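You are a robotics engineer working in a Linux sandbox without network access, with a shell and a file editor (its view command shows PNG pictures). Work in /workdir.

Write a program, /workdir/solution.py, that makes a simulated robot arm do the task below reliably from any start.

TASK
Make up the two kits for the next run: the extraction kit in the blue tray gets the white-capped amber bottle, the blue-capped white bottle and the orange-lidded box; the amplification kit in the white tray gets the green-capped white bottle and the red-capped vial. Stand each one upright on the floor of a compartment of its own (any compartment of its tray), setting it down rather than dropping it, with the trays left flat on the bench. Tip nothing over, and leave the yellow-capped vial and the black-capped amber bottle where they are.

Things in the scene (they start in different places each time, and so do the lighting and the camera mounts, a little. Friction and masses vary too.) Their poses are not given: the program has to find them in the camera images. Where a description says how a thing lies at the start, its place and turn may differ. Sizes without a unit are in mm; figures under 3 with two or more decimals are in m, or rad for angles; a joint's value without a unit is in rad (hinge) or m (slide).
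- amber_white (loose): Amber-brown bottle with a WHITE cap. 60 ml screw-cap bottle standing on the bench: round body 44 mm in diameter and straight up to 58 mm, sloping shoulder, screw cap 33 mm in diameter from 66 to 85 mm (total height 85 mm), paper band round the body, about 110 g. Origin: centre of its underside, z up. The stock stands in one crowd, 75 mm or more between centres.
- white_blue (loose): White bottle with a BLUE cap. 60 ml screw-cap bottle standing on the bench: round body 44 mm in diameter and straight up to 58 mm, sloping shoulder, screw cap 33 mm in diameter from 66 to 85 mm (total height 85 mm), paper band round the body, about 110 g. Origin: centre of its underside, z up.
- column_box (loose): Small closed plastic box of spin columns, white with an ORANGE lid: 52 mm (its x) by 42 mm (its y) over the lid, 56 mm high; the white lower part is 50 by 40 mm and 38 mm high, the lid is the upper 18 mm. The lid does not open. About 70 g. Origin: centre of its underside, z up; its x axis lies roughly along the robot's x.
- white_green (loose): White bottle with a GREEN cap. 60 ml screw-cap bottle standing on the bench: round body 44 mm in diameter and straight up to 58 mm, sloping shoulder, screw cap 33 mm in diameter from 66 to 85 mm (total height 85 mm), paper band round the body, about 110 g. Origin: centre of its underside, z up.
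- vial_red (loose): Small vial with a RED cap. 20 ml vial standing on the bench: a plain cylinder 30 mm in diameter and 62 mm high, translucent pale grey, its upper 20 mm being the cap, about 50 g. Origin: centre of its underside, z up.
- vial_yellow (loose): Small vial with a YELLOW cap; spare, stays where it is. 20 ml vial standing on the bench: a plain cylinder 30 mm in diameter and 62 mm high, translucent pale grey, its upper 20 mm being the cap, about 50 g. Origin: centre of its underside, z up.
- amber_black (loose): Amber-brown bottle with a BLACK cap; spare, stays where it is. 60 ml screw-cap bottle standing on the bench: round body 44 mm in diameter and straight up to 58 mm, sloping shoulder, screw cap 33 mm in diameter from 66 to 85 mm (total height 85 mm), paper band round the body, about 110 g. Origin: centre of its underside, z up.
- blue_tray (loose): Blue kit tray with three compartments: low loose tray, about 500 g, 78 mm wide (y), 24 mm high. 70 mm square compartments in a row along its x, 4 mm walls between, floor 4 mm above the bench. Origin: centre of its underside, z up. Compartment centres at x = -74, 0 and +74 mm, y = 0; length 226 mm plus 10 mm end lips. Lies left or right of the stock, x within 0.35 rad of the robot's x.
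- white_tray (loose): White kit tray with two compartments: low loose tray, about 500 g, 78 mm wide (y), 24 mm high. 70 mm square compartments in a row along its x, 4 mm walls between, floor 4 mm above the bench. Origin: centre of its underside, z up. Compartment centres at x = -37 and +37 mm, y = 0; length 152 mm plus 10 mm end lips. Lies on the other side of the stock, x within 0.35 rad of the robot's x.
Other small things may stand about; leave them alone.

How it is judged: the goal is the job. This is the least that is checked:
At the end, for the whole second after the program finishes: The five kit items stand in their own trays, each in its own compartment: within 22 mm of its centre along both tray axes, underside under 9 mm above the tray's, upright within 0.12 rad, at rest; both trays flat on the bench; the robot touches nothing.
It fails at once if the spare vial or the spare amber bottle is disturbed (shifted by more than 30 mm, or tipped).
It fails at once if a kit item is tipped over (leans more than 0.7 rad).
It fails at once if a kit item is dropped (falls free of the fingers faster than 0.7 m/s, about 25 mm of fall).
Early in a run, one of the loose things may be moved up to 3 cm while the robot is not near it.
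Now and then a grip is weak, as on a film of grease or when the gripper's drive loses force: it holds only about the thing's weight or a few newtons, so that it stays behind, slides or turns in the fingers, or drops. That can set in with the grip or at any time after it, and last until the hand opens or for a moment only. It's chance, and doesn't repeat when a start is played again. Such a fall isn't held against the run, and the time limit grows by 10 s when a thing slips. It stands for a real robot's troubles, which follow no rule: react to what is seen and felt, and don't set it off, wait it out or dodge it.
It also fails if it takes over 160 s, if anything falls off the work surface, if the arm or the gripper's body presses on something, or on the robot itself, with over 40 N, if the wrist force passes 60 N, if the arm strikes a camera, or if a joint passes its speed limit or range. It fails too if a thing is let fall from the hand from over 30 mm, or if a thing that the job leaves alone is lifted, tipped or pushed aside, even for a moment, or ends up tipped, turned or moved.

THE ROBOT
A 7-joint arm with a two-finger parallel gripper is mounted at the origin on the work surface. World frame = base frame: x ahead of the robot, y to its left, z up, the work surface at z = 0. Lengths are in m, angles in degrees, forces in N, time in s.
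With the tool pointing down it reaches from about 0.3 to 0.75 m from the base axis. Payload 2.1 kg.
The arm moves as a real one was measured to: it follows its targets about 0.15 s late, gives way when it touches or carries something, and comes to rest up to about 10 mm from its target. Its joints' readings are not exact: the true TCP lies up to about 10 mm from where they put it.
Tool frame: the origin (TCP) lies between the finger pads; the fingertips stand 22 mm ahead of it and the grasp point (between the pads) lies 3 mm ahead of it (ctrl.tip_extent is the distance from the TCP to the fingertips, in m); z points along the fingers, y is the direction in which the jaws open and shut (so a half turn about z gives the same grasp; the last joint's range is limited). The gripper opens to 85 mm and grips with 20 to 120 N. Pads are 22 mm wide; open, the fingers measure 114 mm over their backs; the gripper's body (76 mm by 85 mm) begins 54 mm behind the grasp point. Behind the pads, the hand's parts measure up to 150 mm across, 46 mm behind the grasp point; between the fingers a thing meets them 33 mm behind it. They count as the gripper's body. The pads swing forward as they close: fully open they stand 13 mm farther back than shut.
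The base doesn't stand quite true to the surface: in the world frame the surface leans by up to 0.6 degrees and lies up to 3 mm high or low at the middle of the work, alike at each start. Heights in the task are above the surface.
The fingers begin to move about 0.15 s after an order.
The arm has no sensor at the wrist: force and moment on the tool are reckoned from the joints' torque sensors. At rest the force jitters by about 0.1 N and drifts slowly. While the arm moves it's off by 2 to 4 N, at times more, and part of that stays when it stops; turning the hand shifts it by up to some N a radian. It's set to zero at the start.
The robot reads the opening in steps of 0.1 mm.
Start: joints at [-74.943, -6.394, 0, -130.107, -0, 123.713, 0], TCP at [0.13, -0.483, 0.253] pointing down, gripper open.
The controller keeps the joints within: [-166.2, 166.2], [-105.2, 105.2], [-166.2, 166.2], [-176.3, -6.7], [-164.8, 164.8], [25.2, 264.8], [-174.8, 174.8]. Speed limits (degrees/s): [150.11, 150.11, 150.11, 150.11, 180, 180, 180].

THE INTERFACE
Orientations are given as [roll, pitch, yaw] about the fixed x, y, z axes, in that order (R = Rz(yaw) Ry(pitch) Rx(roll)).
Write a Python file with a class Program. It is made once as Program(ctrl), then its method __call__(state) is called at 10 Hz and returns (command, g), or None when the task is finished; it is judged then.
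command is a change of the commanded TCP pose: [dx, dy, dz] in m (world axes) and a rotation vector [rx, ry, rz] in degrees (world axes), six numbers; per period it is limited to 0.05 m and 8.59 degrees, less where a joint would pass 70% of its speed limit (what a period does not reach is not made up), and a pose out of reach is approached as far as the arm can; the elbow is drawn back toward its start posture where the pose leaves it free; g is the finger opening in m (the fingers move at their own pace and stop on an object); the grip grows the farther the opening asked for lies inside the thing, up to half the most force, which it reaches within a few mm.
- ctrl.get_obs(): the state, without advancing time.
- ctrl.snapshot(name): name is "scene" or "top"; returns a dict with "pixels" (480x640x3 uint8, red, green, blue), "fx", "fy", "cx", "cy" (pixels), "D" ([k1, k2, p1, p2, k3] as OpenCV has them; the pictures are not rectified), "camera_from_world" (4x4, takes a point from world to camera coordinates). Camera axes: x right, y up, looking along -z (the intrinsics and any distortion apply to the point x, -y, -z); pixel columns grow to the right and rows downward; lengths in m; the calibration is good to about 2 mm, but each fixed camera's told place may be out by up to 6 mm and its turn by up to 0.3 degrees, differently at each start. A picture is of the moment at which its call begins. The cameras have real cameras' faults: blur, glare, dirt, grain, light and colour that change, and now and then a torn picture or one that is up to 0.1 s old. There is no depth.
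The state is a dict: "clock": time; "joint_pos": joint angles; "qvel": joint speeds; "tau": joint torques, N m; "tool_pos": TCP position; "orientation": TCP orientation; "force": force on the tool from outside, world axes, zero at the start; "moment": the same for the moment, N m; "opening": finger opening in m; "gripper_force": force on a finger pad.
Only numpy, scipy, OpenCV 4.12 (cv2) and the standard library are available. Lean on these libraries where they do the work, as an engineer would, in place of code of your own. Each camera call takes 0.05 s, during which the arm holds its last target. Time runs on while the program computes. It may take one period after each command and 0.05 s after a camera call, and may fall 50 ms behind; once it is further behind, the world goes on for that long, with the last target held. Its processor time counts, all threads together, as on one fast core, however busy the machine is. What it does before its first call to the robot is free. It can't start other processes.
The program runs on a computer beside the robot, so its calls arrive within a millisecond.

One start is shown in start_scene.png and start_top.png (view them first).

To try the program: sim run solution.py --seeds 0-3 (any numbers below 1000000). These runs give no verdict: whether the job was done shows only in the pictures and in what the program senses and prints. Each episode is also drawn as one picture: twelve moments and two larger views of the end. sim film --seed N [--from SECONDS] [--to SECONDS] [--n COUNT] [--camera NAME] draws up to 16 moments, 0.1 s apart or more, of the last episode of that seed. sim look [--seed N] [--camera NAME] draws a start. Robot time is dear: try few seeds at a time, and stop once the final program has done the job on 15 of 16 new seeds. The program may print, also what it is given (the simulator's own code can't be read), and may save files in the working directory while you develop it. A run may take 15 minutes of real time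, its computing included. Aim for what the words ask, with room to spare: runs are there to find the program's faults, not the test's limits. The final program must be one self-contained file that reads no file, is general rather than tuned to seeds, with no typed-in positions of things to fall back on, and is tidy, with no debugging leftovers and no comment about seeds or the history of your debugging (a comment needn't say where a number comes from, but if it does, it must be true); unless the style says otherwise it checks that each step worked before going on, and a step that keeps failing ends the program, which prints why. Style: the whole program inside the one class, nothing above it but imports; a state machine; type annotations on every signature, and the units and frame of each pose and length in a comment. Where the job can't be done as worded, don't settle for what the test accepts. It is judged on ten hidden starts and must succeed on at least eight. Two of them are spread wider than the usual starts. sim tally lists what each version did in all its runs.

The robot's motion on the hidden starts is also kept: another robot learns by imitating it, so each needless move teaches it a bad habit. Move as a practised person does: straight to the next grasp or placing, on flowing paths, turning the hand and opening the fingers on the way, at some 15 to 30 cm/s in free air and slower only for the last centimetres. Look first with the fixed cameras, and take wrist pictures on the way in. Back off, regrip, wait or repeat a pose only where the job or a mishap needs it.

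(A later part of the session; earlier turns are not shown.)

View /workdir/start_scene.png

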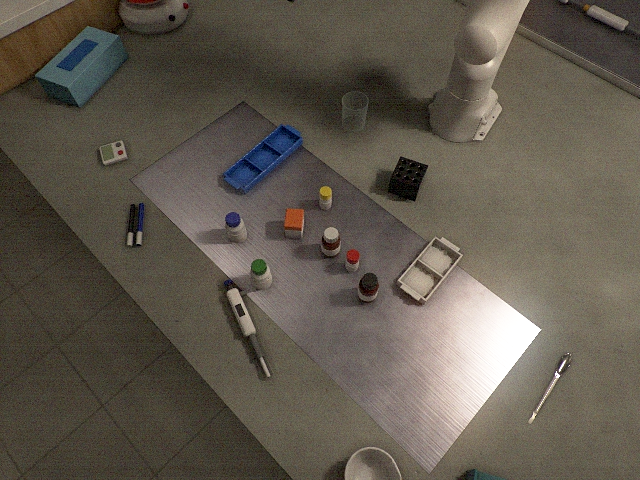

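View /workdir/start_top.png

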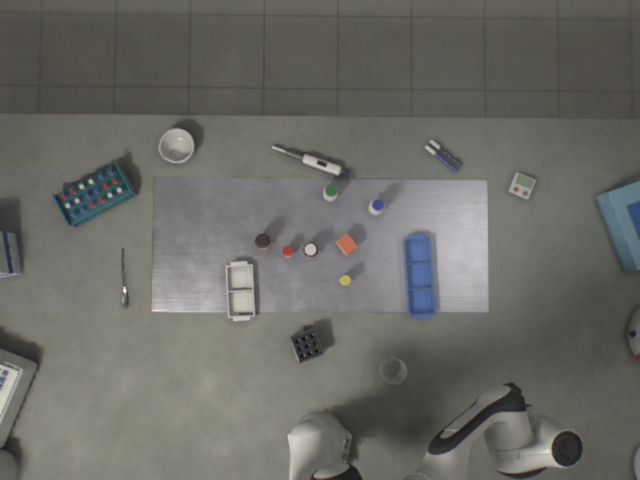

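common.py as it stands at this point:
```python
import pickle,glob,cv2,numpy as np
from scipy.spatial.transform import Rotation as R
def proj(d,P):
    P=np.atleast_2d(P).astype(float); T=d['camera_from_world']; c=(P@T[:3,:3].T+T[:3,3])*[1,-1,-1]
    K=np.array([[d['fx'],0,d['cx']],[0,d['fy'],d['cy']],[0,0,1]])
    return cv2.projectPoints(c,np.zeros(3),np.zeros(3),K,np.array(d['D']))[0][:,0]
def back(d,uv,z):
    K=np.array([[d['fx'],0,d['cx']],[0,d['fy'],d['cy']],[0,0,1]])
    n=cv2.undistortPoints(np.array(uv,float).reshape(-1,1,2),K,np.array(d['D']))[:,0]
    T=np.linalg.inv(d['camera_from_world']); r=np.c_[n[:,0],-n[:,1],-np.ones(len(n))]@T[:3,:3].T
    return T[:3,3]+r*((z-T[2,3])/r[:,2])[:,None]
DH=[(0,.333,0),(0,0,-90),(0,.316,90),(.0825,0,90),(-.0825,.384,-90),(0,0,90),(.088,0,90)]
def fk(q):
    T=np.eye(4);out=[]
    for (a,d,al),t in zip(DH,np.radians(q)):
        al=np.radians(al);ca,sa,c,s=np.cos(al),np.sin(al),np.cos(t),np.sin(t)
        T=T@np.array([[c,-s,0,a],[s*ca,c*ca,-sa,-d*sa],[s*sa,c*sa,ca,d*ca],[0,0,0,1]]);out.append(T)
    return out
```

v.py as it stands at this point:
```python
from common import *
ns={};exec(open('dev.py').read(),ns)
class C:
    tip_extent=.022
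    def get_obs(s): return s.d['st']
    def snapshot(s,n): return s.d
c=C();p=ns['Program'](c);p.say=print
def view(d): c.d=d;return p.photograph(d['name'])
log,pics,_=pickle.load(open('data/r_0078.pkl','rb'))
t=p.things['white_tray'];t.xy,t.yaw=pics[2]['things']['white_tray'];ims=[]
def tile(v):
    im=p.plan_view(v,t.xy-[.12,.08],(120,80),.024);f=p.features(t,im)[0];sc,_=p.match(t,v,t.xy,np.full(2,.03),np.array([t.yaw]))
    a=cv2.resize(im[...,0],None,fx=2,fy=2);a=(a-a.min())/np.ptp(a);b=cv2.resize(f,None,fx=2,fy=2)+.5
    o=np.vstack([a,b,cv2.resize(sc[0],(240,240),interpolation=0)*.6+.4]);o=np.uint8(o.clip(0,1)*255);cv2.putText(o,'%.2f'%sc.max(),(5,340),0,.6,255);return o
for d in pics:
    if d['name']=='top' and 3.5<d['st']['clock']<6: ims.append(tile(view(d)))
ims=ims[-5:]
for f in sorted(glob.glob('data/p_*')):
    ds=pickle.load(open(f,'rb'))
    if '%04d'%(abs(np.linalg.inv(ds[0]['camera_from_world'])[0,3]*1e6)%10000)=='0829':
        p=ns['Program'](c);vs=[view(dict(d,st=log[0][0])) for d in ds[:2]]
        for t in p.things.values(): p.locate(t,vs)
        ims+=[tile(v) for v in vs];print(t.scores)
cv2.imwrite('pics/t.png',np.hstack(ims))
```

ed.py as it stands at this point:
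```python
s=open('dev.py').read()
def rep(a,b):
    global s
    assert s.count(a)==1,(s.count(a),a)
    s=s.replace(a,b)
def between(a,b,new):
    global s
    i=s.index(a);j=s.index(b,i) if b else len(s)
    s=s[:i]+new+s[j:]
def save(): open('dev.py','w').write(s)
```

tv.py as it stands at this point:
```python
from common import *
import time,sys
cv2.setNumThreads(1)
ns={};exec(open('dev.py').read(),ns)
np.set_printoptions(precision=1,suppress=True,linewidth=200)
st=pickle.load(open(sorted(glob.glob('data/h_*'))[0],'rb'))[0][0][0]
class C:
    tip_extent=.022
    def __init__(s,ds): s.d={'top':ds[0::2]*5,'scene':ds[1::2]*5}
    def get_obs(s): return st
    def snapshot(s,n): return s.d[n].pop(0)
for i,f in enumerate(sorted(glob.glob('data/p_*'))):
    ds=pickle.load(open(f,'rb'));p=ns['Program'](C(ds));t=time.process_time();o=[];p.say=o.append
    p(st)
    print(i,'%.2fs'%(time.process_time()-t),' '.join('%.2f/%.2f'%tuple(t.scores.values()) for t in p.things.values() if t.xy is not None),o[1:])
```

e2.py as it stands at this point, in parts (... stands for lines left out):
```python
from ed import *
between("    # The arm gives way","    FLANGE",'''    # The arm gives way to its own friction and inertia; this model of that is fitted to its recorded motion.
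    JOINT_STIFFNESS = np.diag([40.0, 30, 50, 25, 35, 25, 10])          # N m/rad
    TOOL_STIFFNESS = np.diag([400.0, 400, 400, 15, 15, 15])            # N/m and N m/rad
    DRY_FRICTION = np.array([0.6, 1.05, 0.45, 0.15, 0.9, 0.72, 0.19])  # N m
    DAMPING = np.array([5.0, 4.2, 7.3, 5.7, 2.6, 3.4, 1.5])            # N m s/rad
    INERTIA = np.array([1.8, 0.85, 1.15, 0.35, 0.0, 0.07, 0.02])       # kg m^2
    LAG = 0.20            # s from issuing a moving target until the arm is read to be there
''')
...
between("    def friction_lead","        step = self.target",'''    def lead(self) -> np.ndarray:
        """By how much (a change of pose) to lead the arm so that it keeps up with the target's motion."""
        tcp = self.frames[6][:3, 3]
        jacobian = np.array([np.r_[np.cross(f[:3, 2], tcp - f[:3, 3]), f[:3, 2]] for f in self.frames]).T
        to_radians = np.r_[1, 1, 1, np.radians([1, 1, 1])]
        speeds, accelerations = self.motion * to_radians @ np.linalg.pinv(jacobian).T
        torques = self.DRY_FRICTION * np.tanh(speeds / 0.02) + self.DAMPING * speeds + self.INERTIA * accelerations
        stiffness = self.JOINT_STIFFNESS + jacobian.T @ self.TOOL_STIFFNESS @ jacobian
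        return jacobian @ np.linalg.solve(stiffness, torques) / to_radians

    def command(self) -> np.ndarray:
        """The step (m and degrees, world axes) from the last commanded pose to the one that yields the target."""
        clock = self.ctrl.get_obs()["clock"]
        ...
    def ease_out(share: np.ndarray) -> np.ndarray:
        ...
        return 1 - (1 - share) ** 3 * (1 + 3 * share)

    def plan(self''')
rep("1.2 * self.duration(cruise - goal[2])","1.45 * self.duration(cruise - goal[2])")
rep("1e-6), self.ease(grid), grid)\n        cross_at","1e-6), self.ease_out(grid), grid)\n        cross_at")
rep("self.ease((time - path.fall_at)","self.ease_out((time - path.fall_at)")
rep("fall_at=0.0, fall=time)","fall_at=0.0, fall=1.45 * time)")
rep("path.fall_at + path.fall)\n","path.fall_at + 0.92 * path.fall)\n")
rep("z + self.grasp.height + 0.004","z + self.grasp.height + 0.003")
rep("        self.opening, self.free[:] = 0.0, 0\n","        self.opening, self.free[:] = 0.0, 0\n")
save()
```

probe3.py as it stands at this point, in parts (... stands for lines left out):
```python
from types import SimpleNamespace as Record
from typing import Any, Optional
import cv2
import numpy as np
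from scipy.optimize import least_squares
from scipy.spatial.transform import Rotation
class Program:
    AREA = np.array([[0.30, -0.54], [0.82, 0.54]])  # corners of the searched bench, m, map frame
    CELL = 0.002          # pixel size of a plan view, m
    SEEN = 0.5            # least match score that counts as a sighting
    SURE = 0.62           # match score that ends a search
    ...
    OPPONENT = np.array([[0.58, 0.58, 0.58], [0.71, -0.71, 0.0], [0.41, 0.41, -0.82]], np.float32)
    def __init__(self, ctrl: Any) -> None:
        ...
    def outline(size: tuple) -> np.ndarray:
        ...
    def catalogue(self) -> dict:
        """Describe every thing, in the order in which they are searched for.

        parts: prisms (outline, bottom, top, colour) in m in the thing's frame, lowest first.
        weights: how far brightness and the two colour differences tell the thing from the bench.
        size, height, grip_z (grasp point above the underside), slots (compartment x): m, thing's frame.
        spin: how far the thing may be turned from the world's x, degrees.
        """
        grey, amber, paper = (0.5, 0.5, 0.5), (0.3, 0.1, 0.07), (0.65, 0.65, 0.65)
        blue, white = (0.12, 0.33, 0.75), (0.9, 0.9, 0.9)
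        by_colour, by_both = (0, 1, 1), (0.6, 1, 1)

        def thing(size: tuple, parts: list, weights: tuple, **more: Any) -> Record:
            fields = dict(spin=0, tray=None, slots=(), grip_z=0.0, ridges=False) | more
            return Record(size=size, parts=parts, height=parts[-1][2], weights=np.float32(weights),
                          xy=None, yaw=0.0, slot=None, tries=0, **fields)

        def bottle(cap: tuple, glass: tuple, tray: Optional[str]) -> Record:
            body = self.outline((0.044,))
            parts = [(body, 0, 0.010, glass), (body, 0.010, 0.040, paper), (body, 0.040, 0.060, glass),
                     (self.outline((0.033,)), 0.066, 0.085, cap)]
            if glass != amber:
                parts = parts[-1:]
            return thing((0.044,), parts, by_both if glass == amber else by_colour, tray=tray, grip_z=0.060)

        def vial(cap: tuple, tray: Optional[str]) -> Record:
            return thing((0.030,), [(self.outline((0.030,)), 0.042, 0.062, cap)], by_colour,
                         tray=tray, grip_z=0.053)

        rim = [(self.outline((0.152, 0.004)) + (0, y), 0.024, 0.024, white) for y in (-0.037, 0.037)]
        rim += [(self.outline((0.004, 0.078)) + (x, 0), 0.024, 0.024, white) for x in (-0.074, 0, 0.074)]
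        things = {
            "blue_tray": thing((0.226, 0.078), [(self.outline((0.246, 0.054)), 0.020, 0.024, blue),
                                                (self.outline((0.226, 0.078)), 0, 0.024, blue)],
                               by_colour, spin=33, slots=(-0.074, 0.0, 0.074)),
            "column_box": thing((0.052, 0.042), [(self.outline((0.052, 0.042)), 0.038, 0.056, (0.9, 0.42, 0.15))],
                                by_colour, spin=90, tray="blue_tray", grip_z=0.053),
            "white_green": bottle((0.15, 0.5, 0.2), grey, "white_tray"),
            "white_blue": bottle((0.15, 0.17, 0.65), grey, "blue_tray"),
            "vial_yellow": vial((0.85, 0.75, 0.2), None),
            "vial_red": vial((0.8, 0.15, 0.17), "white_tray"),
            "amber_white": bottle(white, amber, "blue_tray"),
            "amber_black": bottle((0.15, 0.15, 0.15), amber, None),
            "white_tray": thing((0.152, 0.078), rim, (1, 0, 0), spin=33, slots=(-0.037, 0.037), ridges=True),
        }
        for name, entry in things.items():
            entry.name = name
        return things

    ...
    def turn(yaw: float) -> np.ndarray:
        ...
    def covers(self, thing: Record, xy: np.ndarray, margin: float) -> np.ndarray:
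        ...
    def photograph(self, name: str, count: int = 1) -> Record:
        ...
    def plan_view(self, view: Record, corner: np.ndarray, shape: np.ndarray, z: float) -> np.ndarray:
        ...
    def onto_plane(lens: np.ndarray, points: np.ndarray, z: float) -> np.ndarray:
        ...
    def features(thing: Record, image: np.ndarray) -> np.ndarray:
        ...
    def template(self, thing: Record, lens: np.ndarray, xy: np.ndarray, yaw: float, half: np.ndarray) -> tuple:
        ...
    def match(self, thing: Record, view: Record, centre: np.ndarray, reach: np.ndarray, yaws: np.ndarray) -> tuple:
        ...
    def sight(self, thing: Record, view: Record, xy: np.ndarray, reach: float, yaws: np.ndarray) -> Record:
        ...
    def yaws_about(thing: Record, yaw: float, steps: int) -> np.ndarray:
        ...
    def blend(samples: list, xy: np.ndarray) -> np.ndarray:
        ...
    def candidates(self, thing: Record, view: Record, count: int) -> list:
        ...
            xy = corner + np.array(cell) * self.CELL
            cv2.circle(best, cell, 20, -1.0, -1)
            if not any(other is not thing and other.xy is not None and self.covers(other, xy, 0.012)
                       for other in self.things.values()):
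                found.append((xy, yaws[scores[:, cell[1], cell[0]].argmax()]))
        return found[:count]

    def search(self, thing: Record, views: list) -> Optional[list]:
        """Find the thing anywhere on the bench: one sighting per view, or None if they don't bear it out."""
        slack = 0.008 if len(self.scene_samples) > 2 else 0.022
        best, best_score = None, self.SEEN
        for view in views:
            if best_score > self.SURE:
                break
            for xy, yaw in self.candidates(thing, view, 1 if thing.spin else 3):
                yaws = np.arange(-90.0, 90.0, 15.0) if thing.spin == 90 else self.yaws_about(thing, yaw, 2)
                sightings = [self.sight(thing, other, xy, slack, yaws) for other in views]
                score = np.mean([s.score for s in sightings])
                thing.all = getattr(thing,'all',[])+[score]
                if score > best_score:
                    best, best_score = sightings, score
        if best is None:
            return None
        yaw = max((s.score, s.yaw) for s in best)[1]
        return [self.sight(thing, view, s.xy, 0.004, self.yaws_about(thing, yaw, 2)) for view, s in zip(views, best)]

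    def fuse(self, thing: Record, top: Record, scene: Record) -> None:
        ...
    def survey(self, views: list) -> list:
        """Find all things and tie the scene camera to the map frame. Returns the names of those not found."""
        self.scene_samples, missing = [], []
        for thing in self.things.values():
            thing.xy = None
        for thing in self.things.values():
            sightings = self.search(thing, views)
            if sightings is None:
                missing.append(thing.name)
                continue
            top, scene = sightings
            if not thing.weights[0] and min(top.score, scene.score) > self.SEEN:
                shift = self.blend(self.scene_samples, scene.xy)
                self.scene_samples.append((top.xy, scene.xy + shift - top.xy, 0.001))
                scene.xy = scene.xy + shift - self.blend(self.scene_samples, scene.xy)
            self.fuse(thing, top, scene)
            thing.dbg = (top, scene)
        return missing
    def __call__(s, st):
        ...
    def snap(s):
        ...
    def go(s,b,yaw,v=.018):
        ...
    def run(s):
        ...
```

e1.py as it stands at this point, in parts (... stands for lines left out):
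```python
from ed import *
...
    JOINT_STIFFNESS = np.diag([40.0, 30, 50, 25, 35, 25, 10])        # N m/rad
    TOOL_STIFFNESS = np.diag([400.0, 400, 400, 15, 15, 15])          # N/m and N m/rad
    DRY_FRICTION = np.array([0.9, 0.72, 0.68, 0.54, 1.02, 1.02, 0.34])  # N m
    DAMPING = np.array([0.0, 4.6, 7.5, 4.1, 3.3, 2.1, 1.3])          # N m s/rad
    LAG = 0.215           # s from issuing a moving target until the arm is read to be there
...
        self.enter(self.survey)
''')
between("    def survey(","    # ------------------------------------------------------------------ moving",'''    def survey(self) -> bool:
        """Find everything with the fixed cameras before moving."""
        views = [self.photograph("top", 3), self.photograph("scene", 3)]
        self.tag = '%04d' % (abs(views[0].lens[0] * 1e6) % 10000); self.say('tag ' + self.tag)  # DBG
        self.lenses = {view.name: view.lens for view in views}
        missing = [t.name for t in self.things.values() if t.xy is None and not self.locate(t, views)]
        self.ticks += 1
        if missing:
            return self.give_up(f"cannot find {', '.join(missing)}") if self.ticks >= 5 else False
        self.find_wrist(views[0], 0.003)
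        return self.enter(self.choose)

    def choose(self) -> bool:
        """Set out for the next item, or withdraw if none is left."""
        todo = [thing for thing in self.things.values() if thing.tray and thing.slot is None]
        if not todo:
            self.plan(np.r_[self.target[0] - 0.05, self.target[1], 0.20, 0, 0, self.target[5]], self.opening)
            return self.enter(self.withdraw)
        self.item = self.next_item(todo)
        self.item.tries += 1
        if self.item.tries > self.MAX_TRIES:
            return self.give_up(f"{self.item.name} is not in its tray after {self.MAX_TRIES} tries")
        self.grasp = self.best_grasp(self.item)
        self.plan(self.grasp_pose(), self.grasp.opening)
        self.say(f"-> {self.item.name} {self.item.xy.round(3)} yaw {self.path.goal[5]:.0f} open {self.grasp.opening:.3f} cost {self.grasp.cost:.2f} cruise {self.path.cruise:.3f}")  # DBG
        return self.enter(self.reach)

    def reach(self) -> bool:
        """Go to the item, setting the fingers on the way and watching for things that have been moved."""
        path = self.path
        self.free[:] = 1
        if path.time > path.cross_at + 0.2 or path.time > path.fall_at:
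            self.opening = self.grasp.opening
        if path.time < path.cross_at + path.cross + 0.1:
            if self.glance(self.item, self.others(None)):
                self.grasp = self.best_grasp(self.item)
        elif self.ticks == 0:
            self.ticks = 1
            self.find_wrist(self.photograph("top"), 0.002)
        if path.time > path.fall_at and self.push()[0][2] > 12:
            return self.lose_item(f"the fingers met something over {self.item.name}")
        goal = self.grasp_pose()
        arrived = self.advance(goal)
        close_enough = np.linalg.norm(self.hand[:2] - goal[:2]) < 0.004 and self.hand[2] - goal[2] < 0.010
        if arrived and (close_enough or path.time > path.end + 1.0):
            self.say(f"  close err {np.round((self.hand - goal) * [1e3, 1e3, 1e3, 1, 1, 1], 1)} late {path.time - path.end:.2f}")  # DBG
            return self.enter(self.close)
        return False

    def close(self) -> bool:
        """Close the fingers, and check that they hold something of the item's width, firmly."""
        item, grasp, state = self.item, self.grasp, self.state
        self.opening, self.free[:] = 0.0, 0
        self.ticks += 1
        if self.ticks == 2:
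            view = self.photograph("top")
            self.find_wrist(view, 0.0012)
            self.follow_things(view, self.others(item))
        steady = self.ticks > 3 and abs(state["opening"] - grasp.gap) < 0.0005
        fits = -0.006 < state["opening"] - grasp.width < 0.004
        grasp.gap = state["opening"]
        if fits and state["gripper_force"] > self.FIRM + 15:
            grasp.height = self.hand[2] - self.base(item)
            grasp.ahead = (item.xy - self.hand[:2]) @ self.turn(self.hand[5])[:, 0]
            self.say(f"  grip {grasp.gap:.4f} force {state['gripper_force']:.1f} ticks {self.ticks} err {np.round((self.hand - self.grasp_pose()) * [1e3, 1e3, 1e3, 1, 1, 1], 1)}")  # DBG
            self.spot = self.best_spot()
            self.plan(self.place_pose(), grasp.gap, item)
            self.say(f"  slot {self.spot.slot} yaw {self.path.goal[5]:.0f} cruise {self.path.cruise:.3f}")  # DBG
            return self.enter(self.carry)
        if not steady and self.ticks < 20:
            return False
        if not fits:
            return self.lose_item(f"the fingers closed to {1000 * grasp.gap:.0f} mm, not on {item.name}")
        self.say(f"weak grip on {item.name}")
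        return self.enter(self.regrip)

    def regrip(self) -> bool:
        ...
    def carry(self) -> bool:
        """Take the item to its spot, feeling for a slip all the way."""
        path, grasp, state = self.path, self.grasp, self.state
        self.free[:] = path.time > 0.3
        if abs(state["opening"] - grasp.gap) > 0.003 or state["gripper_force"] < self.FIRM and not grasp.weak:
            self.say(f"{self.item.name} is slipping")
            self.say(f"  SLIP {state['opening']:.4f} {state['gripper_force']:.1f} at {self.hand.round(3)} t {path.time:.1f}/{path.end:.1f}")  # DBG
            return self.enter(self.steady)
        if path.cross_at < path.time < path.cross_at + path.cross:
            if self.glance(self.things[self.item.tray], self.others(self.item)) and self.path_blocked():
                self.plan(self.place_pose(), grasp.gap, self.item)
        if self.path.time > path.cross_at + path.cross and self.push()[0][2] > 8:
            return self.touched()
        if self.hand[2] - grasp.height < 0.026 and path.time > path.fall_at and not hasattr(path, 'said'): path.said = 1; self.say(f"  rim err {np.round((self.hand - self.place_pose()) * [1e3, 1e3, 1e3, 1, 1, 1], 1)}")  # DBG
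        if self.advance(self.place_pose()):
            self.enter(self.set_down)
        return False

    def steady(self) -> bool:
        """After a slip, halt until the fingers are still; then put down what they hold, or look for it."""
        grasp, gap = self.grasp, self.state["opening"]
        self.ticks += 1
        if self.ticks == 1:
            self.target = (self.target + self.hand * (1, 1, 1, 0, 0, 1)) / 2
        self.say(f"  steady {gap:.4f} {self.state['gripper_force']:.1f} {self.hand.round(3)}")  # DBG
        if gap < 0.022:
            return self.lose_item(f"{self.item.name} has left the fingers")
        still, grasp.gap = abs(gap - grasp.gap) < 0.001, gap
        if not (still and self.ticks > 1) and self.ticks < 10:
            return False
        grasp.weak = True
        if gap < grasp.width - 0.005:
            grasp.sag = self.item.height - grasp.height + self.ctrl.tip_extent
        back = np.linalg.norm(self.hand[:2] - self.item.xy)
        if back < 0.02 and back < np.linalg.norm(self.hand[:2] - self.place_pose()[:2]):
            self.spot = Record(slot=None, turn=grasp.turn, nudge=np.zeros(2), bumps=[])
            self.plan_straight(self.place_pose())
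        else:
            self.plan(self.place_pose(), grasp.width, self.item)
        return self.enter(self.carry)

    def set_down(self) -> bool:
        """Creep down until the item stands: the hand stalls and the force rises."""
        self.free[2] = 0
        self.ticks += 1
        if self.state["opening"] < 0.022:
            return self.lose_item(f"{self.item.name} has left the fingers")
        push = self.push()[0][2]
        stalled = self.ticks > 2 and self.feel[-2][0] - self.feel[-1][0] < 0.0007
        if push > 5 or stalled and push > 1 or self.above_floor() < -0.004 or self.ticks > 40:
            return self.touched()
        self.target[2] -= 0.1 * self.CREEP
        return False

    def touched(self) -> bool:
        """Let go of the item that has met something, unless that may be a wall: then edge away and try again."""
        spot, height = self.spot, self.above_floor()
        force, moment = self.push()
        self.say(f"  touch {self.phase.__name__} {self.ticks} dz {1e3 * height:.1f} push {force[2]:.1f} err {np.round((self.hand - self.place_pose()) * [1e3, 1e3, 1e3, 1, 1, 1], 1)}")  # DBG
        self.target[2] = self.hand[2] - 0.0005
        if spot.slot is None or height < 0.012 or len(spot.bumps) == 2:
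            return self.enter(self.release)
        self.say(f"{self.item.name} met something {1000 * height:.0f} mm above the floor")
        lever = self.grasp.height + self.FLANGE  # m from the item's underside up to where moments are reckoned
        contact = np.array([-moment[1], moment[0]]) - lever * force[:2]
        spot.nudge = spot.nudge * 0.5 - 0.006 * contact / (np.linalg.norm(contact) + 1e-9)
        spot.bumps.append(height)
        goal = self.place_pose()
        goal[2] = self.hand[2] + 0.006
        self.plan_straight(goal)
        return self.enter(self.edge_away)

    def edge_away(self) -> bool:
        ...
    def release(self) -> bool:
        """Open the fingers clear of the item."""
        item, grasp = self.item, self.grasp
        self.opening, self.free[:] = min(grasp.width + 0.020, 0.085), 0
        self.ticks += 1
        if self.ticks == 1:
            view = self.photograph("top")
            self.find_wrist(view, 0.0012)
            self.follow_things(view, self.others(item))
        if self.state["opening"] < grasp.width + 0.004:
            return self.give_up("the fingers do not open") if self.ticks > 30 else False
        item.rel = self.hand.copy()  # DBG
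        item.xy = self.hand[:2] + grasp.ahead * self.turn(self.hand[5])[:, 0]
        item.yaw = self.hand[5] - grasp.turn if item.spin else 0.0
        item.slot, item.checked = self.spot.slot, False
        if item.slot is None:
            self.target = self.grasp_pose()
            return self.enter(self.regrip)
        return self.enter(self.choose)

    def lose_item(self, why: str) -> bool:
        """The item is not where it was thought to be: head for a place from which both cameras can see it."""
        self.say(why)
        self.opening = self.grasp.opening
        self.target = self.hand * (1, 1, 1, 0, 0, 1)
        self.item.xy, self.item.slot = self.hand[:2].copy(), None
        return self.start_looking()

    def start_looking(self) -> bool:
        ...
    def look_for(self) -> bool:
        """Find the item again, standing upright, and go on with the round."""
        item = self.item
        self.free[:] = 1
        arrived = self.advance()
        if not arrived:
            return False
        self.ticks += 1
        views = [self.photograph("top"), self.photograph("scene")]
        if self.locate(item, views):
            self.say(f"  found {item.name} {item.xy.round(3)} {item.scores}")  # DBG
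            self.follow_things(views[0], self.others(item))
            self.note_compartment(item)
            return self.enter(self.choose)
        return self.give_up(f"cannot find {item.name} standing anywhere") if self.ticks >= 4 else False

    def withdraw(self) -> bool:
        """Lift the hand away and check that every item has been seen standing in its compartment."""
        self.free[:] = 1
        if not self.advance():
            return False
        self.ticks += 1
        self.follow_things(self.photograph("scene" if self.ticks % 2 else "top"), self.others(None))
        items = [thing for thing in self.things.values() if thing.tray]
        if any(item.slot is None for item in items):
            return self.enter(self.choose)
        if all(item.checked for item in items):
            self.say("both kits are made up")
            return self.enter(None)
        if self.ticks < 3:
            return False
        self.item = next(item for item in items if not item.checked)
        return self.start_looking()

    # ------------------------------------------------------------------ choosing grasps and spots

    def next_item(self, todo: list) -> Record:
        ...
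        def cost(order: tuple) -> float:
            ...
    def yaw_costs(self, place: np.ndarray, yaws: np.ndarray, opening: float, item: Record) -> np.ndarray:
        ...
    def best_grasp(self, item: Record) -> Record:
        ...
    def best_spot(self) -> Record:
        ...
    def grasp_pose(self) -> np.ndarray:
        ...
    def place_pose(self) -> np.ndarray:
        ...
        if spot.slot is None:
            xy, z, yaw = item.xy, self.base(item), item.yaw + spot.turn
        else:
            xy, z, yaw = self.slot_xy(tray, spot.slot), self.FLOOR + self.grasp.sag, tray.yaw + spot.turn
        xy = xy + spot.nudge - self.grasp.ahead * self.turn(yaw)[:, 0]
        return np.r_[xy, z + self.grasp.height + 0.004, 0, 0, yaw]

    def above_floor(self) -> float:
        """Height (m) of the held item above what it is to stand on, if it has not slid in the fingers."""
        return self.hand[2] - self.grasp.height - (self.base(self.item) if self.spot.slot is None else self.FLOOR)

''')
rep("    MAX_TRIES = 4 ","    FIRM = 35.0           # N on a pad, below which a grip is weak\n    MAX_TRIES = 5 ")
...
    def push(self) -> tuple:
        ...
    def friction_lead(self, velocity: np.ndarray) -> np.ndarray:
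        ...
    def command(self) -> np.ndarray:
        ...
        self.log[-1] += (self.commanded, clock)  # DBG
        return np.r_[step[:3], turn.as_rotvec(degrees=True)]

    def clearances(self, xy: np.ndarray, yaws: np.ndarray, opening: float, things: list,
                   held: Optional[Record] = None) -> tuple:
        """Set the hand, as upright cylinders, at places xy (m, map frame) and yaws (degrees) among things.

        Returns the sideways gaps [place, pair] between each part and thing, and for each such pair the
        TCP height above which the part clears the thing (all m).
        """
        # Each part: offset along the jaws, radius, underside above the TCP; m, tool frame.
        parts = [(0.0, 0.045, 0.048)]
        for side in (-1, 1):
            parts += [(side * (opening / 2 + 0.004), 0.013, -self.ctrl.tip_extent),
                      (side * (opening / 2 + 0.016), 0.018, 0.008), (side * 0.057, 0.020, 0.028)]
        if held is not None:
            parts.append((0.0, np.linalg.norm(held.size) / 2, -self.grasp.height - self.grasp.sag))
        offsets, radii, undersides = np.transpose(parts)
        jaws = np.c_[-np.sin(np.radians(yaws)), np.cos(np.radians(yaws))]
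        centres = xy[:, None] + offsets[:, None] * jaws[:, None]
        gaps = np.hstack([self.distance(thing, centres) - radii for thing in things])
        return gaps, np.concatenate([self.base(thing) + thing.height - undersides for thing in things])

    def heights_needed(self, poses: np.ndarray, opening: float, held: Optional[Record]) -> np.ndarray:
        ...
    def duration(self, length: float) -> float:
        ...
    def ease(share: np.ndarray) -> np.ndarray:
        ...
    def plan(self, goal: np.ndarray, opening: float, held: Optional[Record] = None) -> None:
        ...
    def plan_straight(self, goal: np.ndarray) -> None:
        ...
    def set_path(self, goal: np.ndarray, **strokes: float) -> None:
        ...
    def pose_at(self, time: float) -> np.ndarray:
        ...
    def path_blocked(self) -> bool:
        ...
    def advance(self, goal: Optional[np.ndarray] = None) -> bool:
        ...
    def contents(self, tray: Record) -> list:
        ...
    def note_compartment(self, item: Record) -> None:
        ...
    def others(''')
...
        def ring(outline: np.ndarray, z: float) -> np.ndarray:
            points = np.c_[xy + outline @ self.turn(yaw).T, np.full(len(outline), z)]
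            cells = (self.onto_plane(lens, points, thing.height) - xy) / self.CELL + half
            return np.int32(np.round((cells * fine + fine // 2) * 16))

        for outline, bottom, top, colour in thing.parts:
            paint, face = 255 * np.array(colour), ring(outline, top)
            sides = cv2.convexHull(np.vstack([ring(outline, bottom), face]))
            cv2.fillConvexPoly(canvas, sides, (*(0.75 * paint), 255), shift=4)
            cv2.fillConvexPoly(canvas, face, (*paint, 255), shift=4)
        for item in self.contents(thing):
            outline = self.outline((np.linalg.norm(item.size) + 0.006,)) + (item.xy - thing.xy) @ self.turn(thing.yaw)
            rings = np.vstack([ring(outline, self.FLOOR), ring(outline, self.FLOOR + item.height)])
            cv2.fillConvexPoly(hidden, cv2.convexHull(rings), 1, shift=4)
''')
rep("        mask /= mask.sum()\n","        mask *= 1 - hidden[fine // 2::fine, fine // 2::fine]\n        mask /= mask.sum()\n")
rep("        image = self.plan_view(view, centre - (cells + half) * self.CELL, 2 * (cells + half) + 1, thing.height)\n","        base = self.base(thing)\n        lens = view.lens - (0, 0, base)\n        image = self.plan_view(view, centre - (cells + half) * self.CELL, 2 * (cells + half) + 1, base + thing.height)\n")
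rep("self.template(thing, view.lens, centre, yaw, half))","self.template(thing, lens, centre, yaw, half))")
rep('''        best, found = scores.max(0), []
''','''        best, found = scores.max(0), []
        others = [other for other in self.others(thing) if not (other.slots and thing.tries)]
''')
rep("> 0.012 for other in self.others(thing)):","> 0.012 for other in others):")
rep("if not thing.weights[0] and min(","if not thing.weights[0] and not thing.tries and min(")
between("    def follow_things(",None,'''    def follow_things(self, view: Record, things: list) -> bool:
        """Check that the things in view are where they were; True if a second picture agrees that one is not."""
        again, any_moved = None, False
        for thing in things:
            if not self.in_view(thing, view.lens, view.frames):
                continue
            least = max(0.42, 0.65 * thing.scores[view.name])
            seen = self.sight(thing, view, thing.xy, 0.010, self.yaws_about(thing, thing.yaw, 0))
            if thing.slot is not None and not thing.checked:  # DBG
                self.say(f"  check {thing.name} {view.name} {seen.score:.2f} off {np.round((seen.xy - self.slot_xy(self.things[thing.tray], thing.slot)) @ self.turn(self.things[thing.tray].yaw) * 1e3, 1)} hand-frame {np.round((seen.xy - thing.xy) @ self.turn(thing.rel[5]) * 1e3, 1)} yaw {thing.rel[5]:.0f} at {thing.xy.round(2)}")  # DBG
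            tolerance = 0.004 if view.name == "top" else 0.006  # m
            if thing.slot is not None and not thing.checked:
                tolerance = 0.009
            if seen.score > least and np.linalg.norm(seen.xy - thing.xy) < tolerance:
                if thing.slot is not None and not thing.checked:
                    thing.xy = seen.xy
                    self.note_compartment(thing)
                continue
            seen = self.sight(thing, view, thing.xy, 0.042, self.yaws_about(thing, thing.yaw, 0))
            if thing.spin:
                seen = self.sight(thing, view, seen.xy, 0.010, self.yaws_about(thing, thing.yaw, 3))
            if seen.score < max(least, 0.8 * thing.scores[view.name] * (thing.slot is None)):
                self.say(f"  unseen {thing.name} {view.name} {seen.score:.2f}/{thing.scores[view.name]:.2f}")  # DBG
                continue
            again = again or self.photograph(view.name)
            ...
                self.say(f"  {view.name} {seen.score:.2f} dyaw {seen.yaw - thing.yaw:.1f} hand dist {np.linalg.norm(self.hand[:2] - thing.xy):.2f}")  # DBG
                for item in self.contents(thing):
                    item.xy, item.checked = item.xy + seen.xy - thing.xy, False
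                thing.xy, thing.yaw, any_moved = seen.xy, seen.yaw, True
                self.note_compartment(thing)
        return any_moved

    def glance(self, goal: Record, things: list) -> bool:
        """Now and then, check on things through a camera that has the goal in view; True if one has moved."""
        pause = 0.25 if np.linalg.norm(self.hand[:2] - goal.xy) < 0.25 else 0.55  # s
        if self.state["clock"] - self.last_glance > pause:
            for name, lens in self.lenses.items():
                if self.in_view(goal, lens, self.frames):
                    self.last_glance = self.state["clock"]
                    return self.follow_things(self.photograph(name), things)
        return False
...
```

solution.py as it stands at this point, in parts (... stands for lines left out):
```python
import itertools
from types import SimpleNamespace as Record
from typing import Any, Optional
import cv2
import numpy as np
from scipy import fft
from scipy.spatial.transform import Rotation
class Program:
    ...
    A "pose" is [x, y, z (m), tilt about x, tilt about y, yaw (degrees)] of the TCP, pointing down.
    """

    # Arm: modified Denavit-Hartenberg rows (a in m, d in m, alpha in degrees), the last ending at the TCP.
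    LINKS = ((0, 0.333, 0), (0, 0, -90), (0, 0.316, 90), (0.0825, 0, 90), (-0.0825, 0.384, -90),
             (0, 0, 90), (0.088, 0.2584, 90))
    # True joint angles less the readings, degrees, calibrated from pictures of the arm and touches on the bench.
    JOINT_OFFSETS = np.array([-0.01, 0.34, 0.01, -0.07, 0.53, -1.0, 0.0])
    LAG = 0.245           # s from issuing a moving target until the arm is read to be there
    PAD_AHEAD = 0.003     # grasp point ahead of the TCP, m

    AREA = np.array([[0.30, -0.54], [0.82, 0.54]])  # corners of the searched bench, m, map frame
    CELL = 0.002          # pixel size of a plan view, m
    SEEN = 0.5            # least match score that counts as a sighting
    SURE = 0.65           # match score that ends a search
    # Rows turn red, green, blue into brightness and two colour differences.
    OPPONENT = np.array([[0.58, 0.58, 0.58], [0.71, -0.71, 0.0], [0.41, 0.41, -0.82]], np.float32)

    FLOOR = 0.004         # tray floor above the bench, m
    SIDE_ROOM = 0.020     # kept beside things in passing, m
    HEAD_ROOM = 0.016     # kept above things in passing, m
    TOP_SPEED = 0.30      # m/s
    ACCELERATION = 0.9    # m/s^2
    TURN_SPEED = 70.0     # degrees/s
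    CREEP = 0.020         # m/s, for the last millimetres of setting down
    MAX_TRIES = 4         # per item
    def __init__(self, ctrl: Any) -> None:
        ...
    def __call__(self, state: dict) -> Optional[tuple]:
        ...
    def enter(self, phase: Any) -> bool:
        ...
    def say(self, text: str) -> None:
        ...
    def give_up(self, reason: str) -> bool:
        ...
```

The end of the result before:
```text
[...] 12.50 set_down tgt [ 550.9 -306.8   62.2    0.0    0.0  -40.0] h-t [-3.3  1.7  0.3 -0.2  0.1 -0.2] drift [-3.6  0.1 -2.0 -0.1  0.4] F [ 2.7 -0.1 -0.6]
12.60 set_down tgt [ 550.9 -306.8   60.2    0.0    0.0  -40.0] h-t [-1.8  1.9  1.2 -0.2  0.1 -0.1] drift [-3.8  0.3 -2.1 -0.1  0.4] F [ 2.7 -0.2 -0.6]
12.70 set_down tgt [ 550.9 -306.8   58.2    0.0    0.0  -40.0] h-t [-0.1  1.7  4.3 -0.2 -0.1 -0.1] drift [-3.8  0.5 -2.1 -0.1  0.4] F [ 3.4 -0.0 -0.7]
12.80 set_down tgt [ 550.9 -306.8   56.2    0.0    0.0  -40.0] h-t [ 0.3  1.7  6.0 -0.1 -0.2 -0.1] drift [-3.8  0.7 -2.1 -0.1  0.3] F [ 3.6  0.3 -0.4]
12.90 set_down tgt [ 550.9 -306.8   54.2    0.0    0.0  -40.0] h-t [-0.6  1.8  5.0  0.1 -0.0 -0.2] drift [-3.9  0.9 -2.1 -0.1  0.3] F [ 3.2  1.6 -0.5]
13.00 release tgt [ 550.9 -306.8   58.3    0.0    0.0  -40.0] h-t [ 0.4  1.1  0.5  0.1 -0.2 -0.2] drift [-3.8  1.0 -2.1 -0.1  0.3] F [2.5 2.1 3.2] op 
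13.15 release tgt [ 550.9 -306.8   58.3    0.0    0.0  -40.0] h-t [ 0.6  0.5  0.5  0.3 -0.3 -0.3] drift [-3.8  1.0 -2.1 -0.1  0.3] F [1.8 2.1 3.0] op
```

```bash
cd /workdir; cat > v.py <<'E'
from common import *
ims=[];cups=[]
for i,f in enumerate(sorted(glob.glob('data/p_*'))):
    ds=pickle.load(open(f,'rb'))
    if i==11: ims=[cv2.resize(d['pixels'][360:,480:,::-1],None,fx=2.5,fy=2.5) for d in ds[::2]]
    if i in(4,9,10):
        row=[]
        for z in(.0,.06,.08,.10):
            X=.42-np.arange(200)*.001;Y=.28-np.arange(400)*.001
            P=np.stack(np.broadcast_arrays(X[:,None],Y[None],z),-1).reshape(-1,3)
            g=[cv2.remap(d['pixels'][...,1],proj(d,P).reshape(200,400,2).astype('f4'),None,1) for d in ds[:2]]
            im=np.dstack([g[0],g[0],g[1]]);im[60,::4]=255;row.append(im)
        cups.append(np.hstack(row))
cv2.imwrite('pics/t.png',np.vstack([np.hstack(ims)]+cups))
E
python3 v.py
```

View /workdir/pics/t.png

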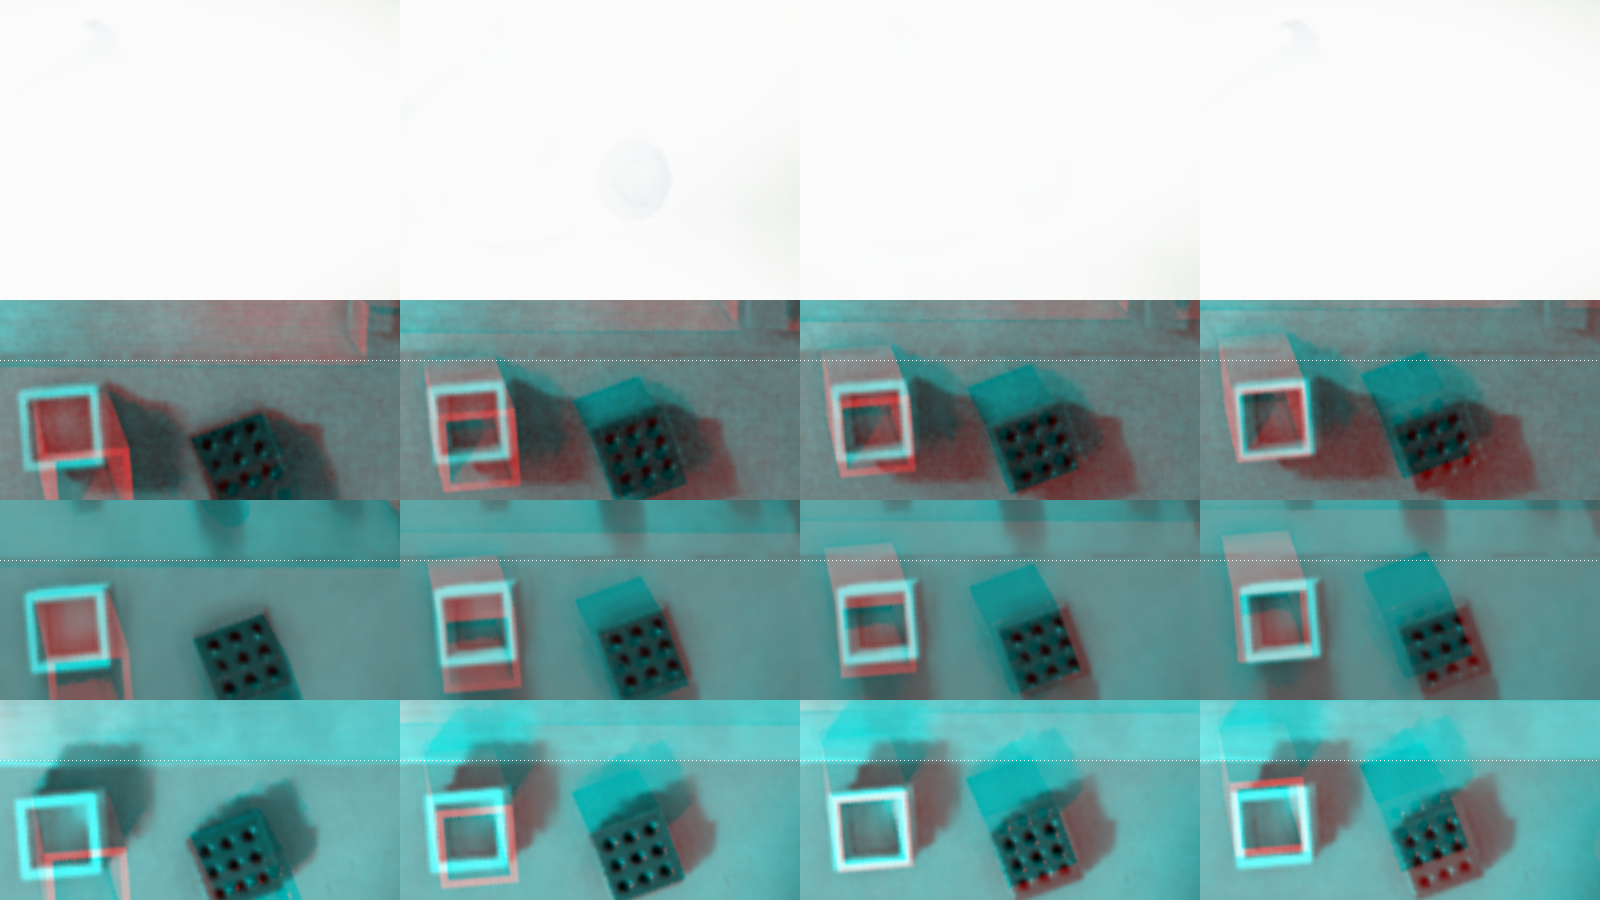

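```bash
cd /workdir; cat > e3.py <<'E'
from ed import *
between("    JOINT_STIFFNESS","    FLANGE",'''    JOINT_STIFFNESS = np.diag([98.0, 63, 94, 29, 31, 45, 10])          # N m/rad
    TOOL_STIFFNESS = np.diag([280.0, 280, 280, 0.5, 0.5, 0.5])         # N/m and N m/rad
    DRY_FRICTION = np.array([0.48, 1.2, 0.36, 0.39, 0.5, 1.1, 0.16])   # N m
    DAMPING = np.array([10.7, 7.4, 8.9, 6.4, 3.0, 4.9, 1.0])           # N m s/rad
    INERTIA = np.array([1.84, 1.1, 1.06, 0.47, 0.07, 0.15, 0.06])      # kg m^2
    LAG = 0.19            # s from issuing a moving target until the arm is read to be there
''')
rep("[-0.01, 0.34, 0.01, -0.07, 0.53, -1.0, 0.0]","[-0.12, 0.45, 0.26, -0.08, 1.55, -0.23, 0.0]")
rep("0.3318 * up","0.330 * up")
rep("(0.0339, -0.0009, 0.0005, 0.0006)","(0.0339, 0.0004, 0.0005, 0.0006)")
rep("    SIDE_ROOM =","    CLUTTER_X = 0.35      # m, world: nearer the base than this, things may stand that are not looked for\n    CLUTTER_HEIGHT = 0.105  # allowed for those, m\n    SIDE_ROOM =")
rep("for x in (-0.074, 0, 0.074)]\n","for x in (-0.074, 0, 0.074)]\n        rim += [(self.outline((0.010, 0.050)) + (x, 0), 0.024, 0.024, white) for x in (-0.081, 0.081)]\n")
# clutter strip
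rep('''        return gaps, np.concatenate([self.base(thing) + thing.height - undersides for thing in things])
''','''        heights = np.concatenate([self.base(thing) + thing.height - undersides for thing in things])
        by_tray = np.any([self.distance(t, xy) < 0.02 for t in self.things.values() if t.slots], axis=0)
        to_clutter = np.where(by_tray[:, None], 1.0, centres[..., 0] - radii - self.CLUTTER_X)
        return np.hstack([gaps, to_clutter]), np.r_[heights, self.CLUTTER_HEIGHT - undersides]
''')
rep("between each part and thing, and for each such pair the\n        TCP height above which the part clears the thing (all m).","between each part and each thing or the cluttered strip, and\n        for each such pair the TCP height above which the part passes over (all m).")
rep("np.r_[self.target[0] - 0.05, self.target[1], 0.20,","np.r_[self.target[0], self.target[1] - 0.10, 0.19,")
rep("path.fall_at + 0.92 * path.fall","path.fall_at + 0.85 * path.fall")
rep("z + self.grasp.height + 0.003","z + self.grasp.height + 0.002")
rep('''        stalled = self.ticks > 2 and self.feel[-2][0] - self.feel[-1][0] < 0.0007
        if push > 5 or stalled and push > 1 or''','''        behind = self.hand[2] - self.target[2] - self.LAG * self.CREEP
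        stalled = self.ticks > 2 and self.feel[-2][0] - self.feel[-1][0] < 0.0005 and behind > 0.001
        if push > 5 or stalled and (push > 2 or behind > 0.004) or''')
rep("if spot.slot is None or height < 0.012 or","if spot.slot is None or height < self.grasp.sag + 0.012 or")
# slips
rep('''        if abs(state["opening"] - grasp.gap) > 0.003 or state["gripper_force"] < self.FIRM and not grasp.weak:
            self.say(f"{self.item.name} is slipping")
''','''        shifted = abs(state["opening"] - grasp.gap) > 0.003
        if shifted or state["gripper_force"] < self.FIRM and not grasp.weak:
            self.say(f"the grip on {self.item.name} has slipped")
            grasp.weak, grasp.sag = True, max(grasp.sag, 0.008)
''')
rep('''            return self.enter(self.steady)
''','''            if shifted or self.at_origin():
                return self.enter(self.steady)
''')
between("        grasp.weak = True\n","            self.spot = Record(slot=None",'''        if gap < grasp.width - 0.005:
            grasp.sag = self.item.height - grasp.height + self.ctrl.tip_extent
        if self.at_origin():
''')
rep('''    def above_floor(''','''    def at_origin(self) -> bool:
        """Whether the hand is still over the place where the item stood."""
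        return bool(np.linalg.norm(self.hand[:2] - self.item.xy) < 0.025)

    def above_floor(''')
rep('''        self.target = self.hand * (1, 1, 1, 0, 0, 1)
        self.item.xy, self.item.slot = self.hand[:2].copy(), None
''','''        self.target = self.hand * (1, 1, 1, 0, 0, 1)
        if not self.at_origin():
            self.item.xy = self.hand[:2].copy()
''')
between('''        """Find the item again''','''        views = [self.photograph("top"), ''','''        """Find the item again, standing upright, and go on with the round."""
        item = self.item
        self.free[:] = 1
        if not self.advance():
            if item.slot is None and self.path.time > self.path.rise and self.glance_at_origin():
                return self.enter(self.choose)
            return False
        self.ticks += 1
''')
rep('''    def glance(self''','''    def glance_at_origin(self) -> bool:
        """Now and then, look whether the item has simply stayed behind; True if it is plainly there."""
        item = self.item
        if self.state["clock"] - self.last_glance < 0.2 or self.base(item):
            return False
        self.last_glance = self.state["clock"]
        seen = self.sight(item, self.photograph("scene"), item.xy, 0.012, self.yaws_about(item, item.yaw, 2))
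        self.say(f"  origin {seen.score:.2f}/{item.scores['scene']:.2f} {np.round(1e3 * (seen.xy - item.xy), 1)}")  # DBG
        if seen.score < 0.9 * item.scores["scene"] or np.linalg.norm(seen.xy - item.xy) > 0.010:
            return False
        item.xy, item.yaw = seen.xy, seen.yaw
        return True

    def glance(self''')
rep('''                    return self.follow_things(self.photograph(name), things)
''','''                    view = self.photograph(name)
                    if name == "top" and len(self.hand_samples) < 4:
                        self.find_wrist(view, 0.005)
                    return self.follow_things(view, things)
''')
rep('''        if seen.score > self.SURE:
            self.hand_samples.append((centre[:2], seen.xy - centre[:2], noise))
''','''        offset = seen.xy - centre[:2]
        surprise = np.linalg.norm(offset - self.blend(self.hand_samples, centre[:2]))
        if seen.score < 0.6 or surprise > (0.003 + noise if len(self.hand_samples) > 4 else 0.018):
            return False
        self.hand_samples.append((centre[:2], offset, noise))
        return True

    def check_hand(self, noise: float, things: list) -> None:
        """With the hand about still, measure its place (noise in m) and check on things.

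        The scene camera stands in when glare blinds the top one.
        """
        view = self.photograph("top")
        if not self.find_wrist(view, noise):
            view = self.photograph("scene")
            self.find_wrist(view, 0.004)
        self.follow_things(view, things)
''')
rep('''noise: float) -> None:
        """Measure where the top view has the wrist's dark cap, against the joints; noise in m."""''','''noise: float) -> bool:
        """Measure where the view has the wrist's dark cap, against the joints; noise in m. True if seen."""''')
rep("self.describe((0.072,),","self.describe((0.080,),")
rep('self.find_wrist(self.photograph("top"), 0.002)','self.check_hand(0.002, [])')
s=__import__('ed').s
import ed
ed.s=ed.s.replace('''            view = self.photograph("top")
            self.find_wrist(view, 0.0012)
            self.follow_things(view, self.others(item))
''','''            self.check_hand(0.0012, self.others(item))
''')
between("            seen = self.sight(thing, view, thing.xy, 0.010, self.yaws_about(thing, thing.yaw, 0))","            again = again",'''            unchecked = thing.slot is not None and not thing.checked
            here = self.sight(thing, view, thing.xy, 0.008 if unchecked else 0.002, np.array([thing.yaw]))
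            if unchecked: self.say(f"  check {thing.name} {view.name} {here.score:.2f} off {np.round((here.xy - self.slot_xy(self.things[thing.tray], thing.slot)) @ self.turn(self.things[thing.tray].yaw) * 1e3, 1)} world {np.round((here.xy - thing.xy) * 1e3, 1)} yaw {thing.rel[5]:.0f} at {thing.xy.round(2)}")  # DBG
            if here.score > 0.92 * usual and not unchecked:
                continue
            seen = self.sight(thing, view, thing.xy, 0.042, np.array([thing.yaw]))
            if thing.spin and seen.score > here.score + 0.05:
                seen = self.sight(thing, view, seen.xy, 0.006, self.yaws_about(thing, thing.yaw, 3))
            if seen.score < here.score + 0.1 or np.linalg.norm(seen.xy - thing.xy) < 0.004:
                if unchecked and here.score > max(self.SEEN, 0.7 * usual):
                    thing.xy = here.xy
                    self.note_compartment(thing)
                continue
            least = max(self.SEEN, (0.8 if thing.slot is None else 0.7) * usual)
            if seen.score < least:
                self.say(f"  unseen {thing.name} {view.name} {here.score:.2f} {seen.score:.2f}/{thing.scores[view.name]:.2f}")  # DBG
                continue
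''')
rep("            least = max(0.42, 0.65 * thing.scores[view.name])\n","            usual = max(thing.scores[view.name], self.SEEN)\n")
rep("        self.item = next(item for item in items if not item.checked)\n","""        self.item = next(item for item in items if not item.checked)
        self.item.tries += 1
        if self.item.tries > self.MAX_TRIES:
            return self.give_up(f"cannot make sure that {self.item.name} is in its compartment")
""")
rep("and not self.locate(t, views)]","and not self.locate(t, views, least)]")
rep("        missing = [t.name","        least = self.SEEN if self.ticks < 2 else 0.38  # one camera may be blinded by glare\n        missing = [t.name")
rep("if self.locate(item, views):","if self.locate(item, views, self.SEEN):")
rep("def locate(self, thing: Record, views: list)","def locate(self, thing: Record, views: list, least: float)")
rep("self.search(thing, views)","self.search(thing, views, least)")
rep("def search(self, thing: Record, views: list)","def search(self, thing: Record, views: list, least: float)")
rep("None, self.SEEN","None, least")
rep("or None if they don't bear it out.","or None if their mean score is below least.")
rep("        self.pics.append(","        if len(self.pics) < 90: self.pics.append(")
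save()
E
python3 e3.py; mv data/r_* old/; python3 tv.py | cut -c1-110
cat > v.py <<'E'
from common import *
ns={};exec(open('dev.py').read(),ns)
class C:
    tip_extent=.022
    def get_obs(s): return s.d['st']
    def snapshot(s,n): return s.d
for f in sorted(glob.glob('data/h_*'))[:6]:
    c=C();p=ns['Program'](c);o=[];p.say=o.append
    def view(d): c.d=d;return p.photograph(d['name'])
    pics=pickle.load(open(f,'rb'))[1];vs=[view(d) for d in pics[:2]]
    for t in p.things.values(): p.locate(t,vs,.5)
    for d in pics[2:]: p.find_wrist(view(d),1)
    for a,b in zip(o[::2],o[1::2]): print(a[15:].split('was')[0],'|',b[15:].split('was')[0],b.split('at')[1])
E
python3 v.py
```

```text
0 1.38s 0.85/0.81 0.87/0.95 0.81/0.82 0.91/0.91 0.92/0.93 0.93/0.93 0.87/0.88 0.80/0.79 0.81/0.88 ['  wrist su
1 1.17s 0.87/0.75 0.94/0.94 0.82/0.82 0.92/0.91 0.94/0.92 0.94/0.93 0.86/0.80 0.85/0.79 0.87/0.89 ['  wrist su
2 1.42s 0.84/0.87 0.94/0.95 0.82/0.87 0.91/0.94 0.92/0.94 0.93/0.94 0.88/0.73 0.73/0.77 0.86/0.84 ['  wrist su
3 1.06s 0.86/0.72 0.93/0.92 0.76/0.66 0.90/0.83 0.91/0.90 0.92/0.92 0.89/0.88 0.86/0.76 0.86/0.82 ['  wrist su
4 1.35s 0.82/0.83 0.93/0.92 0.79/0.86 0.91/0.93 0.90/0.94 0.92/0.94 0.88/0.83 0.79/0.78 0.69/0.87 ['  wrist su
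5 1.00s 0.87/0.81 0.94/0.94 0.86/0.83 0.91/0.92 0.93/0.92 0.93/0.92 0.85/0.87 0.74/0.70 0.67/0.88 ['  wrist su
6 1.28s 0.84/0.77 0.94/0.92 0.82/0.80 0.91/0.87 0.93/0.89 0.93/0.92 0.93/0.88 0.82/0.65 0.90/0.61 ['  wrist su
7 1.03s 0.82/0.81 0.91/0.89 0.78/0.74 0.88/0.76 0.92/0.90 0.92/0.93 0.89/0.65 0.85/0.76 0.88/0.59 ['  wrist su
8 0.82s 0.80/0.71 0.83/0.94 0.83/0.85 0.90/0.92 0.92/0.92 0.90/0.93 0.71/0.85 0.76/0.76 0.79/0.87 ['  wrist su
9 1.19s 0.87/0.86 0.94/0.94 0.81/0.81 0.90/0.92 0.94/0.95 0.94/0.93 0.88/0.81 0.83/0.63 0.91/0.79 ['  wrist su
10 0.97s 0.87/0.80 0.95/0.93 0.83/0.75 0.92/0.90 0.93/0.92 0.94/0.92 0.87/0.90 0.76/0.75 0.82/0.77 ['  wrist s
11 1.02s 0.86/0.80 0.81/0.89 0.81/0.73 0.85/0.87 0.87/0.87 0.87/0.88 0.72/0.60 0.81/0.72 0.72/0.78 ['  wrist s
12 0.91s 0.86/0.80 0.94/0.91 0.78/0.77 0.92/0.87 0.92/0.86 0.93/0.88 0.87/0.86 0.82/0.72 0.73/0.87 ['  wrist s
13 1.14s 0.82/0.85 0.90/0.95 0.73/0.83 0.89/0.92 0.92/0.95 0.90/0.93 0.90/0.87 0.82/0.81 0.48/0.91 ['  wrist s
14 2.08s 0.81/0.78 0.92/0.92 0.77/0.84 0.90/0.91 0.92/0.94 0.92/0.92 0.83/0.77 0.82/0.75 0.87/0.86 ['  wrist s
15 1.78s 0.84/0.76 0.93/0.92 0.78/0.79 0.90/0.90 0.91/0.88 0.92/0.89 0.76/0.83 0.83/0.71 0.86/0.86 ['  wrist s
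[-2.   8.1] score 0.93  | [20.2 -6.4] score 0.26   [ 0.45 -0.3   0.48]
[-2.4  7.8] score 0.93  | [-1.8 10.2] score 0.81   [ 0.6  -0.15  0.46]
[-2.1  7.2] score 0.91  | [-1.3  9.7] score 0.81   [ 0.43 -0.    0.46]
[-2.5  7.6] score 0.91  | [-2.8 10. ] score 0.77   [0.64 0.1  0.46]
[-2.6  7.5] score 0.91  | [-3.3  9. ] score 0.75   [0.56 0.3  0.46]
[-2.2  7.2] score 0.93  | [-2.   9.8] score 0.79   [ 0.51 -0.    0.46]
[2.4 0.3] score 0.93  | [ 22. -22.] score 0.05   [ 0.45 -0.3   0.48]
[3.  0.7] score 0.93  | [3.9 0.4] score 0.78   [ 0.6  -0.15  0.46]
[2.1 1.1] score 0.92  | [3.1 0.7] score 0.79   [ 0.43 -0.    0.46]
[3.2 1.2] score 0.89  | [3.8 1. ] score 0.77   [0.64 0.1  0.46]
[2.3 2.6] score 0.87  | [2.6 1.4] score 0.83   [0.56 0.3  0.46]
[1.6 1.1] score 0.86  | [3.3 0.7] score 0.77   [ 0.51 -0.    0.46]
[-0.1 -0.3] score 0.95  | [16.9 -8.8] score 0.50   [ 0.45 -0.3   0.48]
[ 0.9 -0.3] score 0.94  | [-0.5 -3.7] score 0.76   [ 0.6  -0.15  0.46]
[0.5 0.7] score 0.92  | [-2.2 -2. ] score 0.79   [ 0.43 -0.    0.46]
[2.1 0.4] score 0.87  | [ 0.2 -1.9] score 0.79   [0.64 0.1  0.46]
[2.3 1.4] score 0.92  | [-1.4 -0.2] score 0.78   [0.56 0.3  0.46]
[1.1 0.1] score 0.78  | [-1.1 -2.5] score 0.77   [ 0.51 -0.    0.46]
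[5.2 3.6] score 0.94  | [6.4 2.3] score 0.78   [ 0.45 -0.3   0.35]
[6. 4.] score 0.94  | [5.8 1.5] score 0.87   [ 0.71 -0.05  0.35]
[6.3 5. ] score 0.87  | [5.9 2.7] score 0.77   [0.54 0.38 0.35]
[ 0.5 -3.8] score 0.88  | [-2.9 -7.5] score 0.78   [ 0.53 -0.4   0.35]
[ 0.8 -2.5] score 0.88  | [-1.7 -3.3] score 0.81   [ 0.7  -0.03  0.35]
[-0.8 -0.4] score 0.89  | [-2.5  0.2] score 0.80   [0.51 0.28 0.35]
[-3.7  4. ] score 0.93  | [-5.   4.1] score 0.91   [ 0.42 -0.39  0.35]
[-2.8  4.2] score 0.87  | [-4.2  4. ] score 0.80   [ 0.7  -0.    0.35]
[-2.5  4.2] score 0.92  | [-4.9  4.1] score 0.77   [0.5  0.25 0.35]
```

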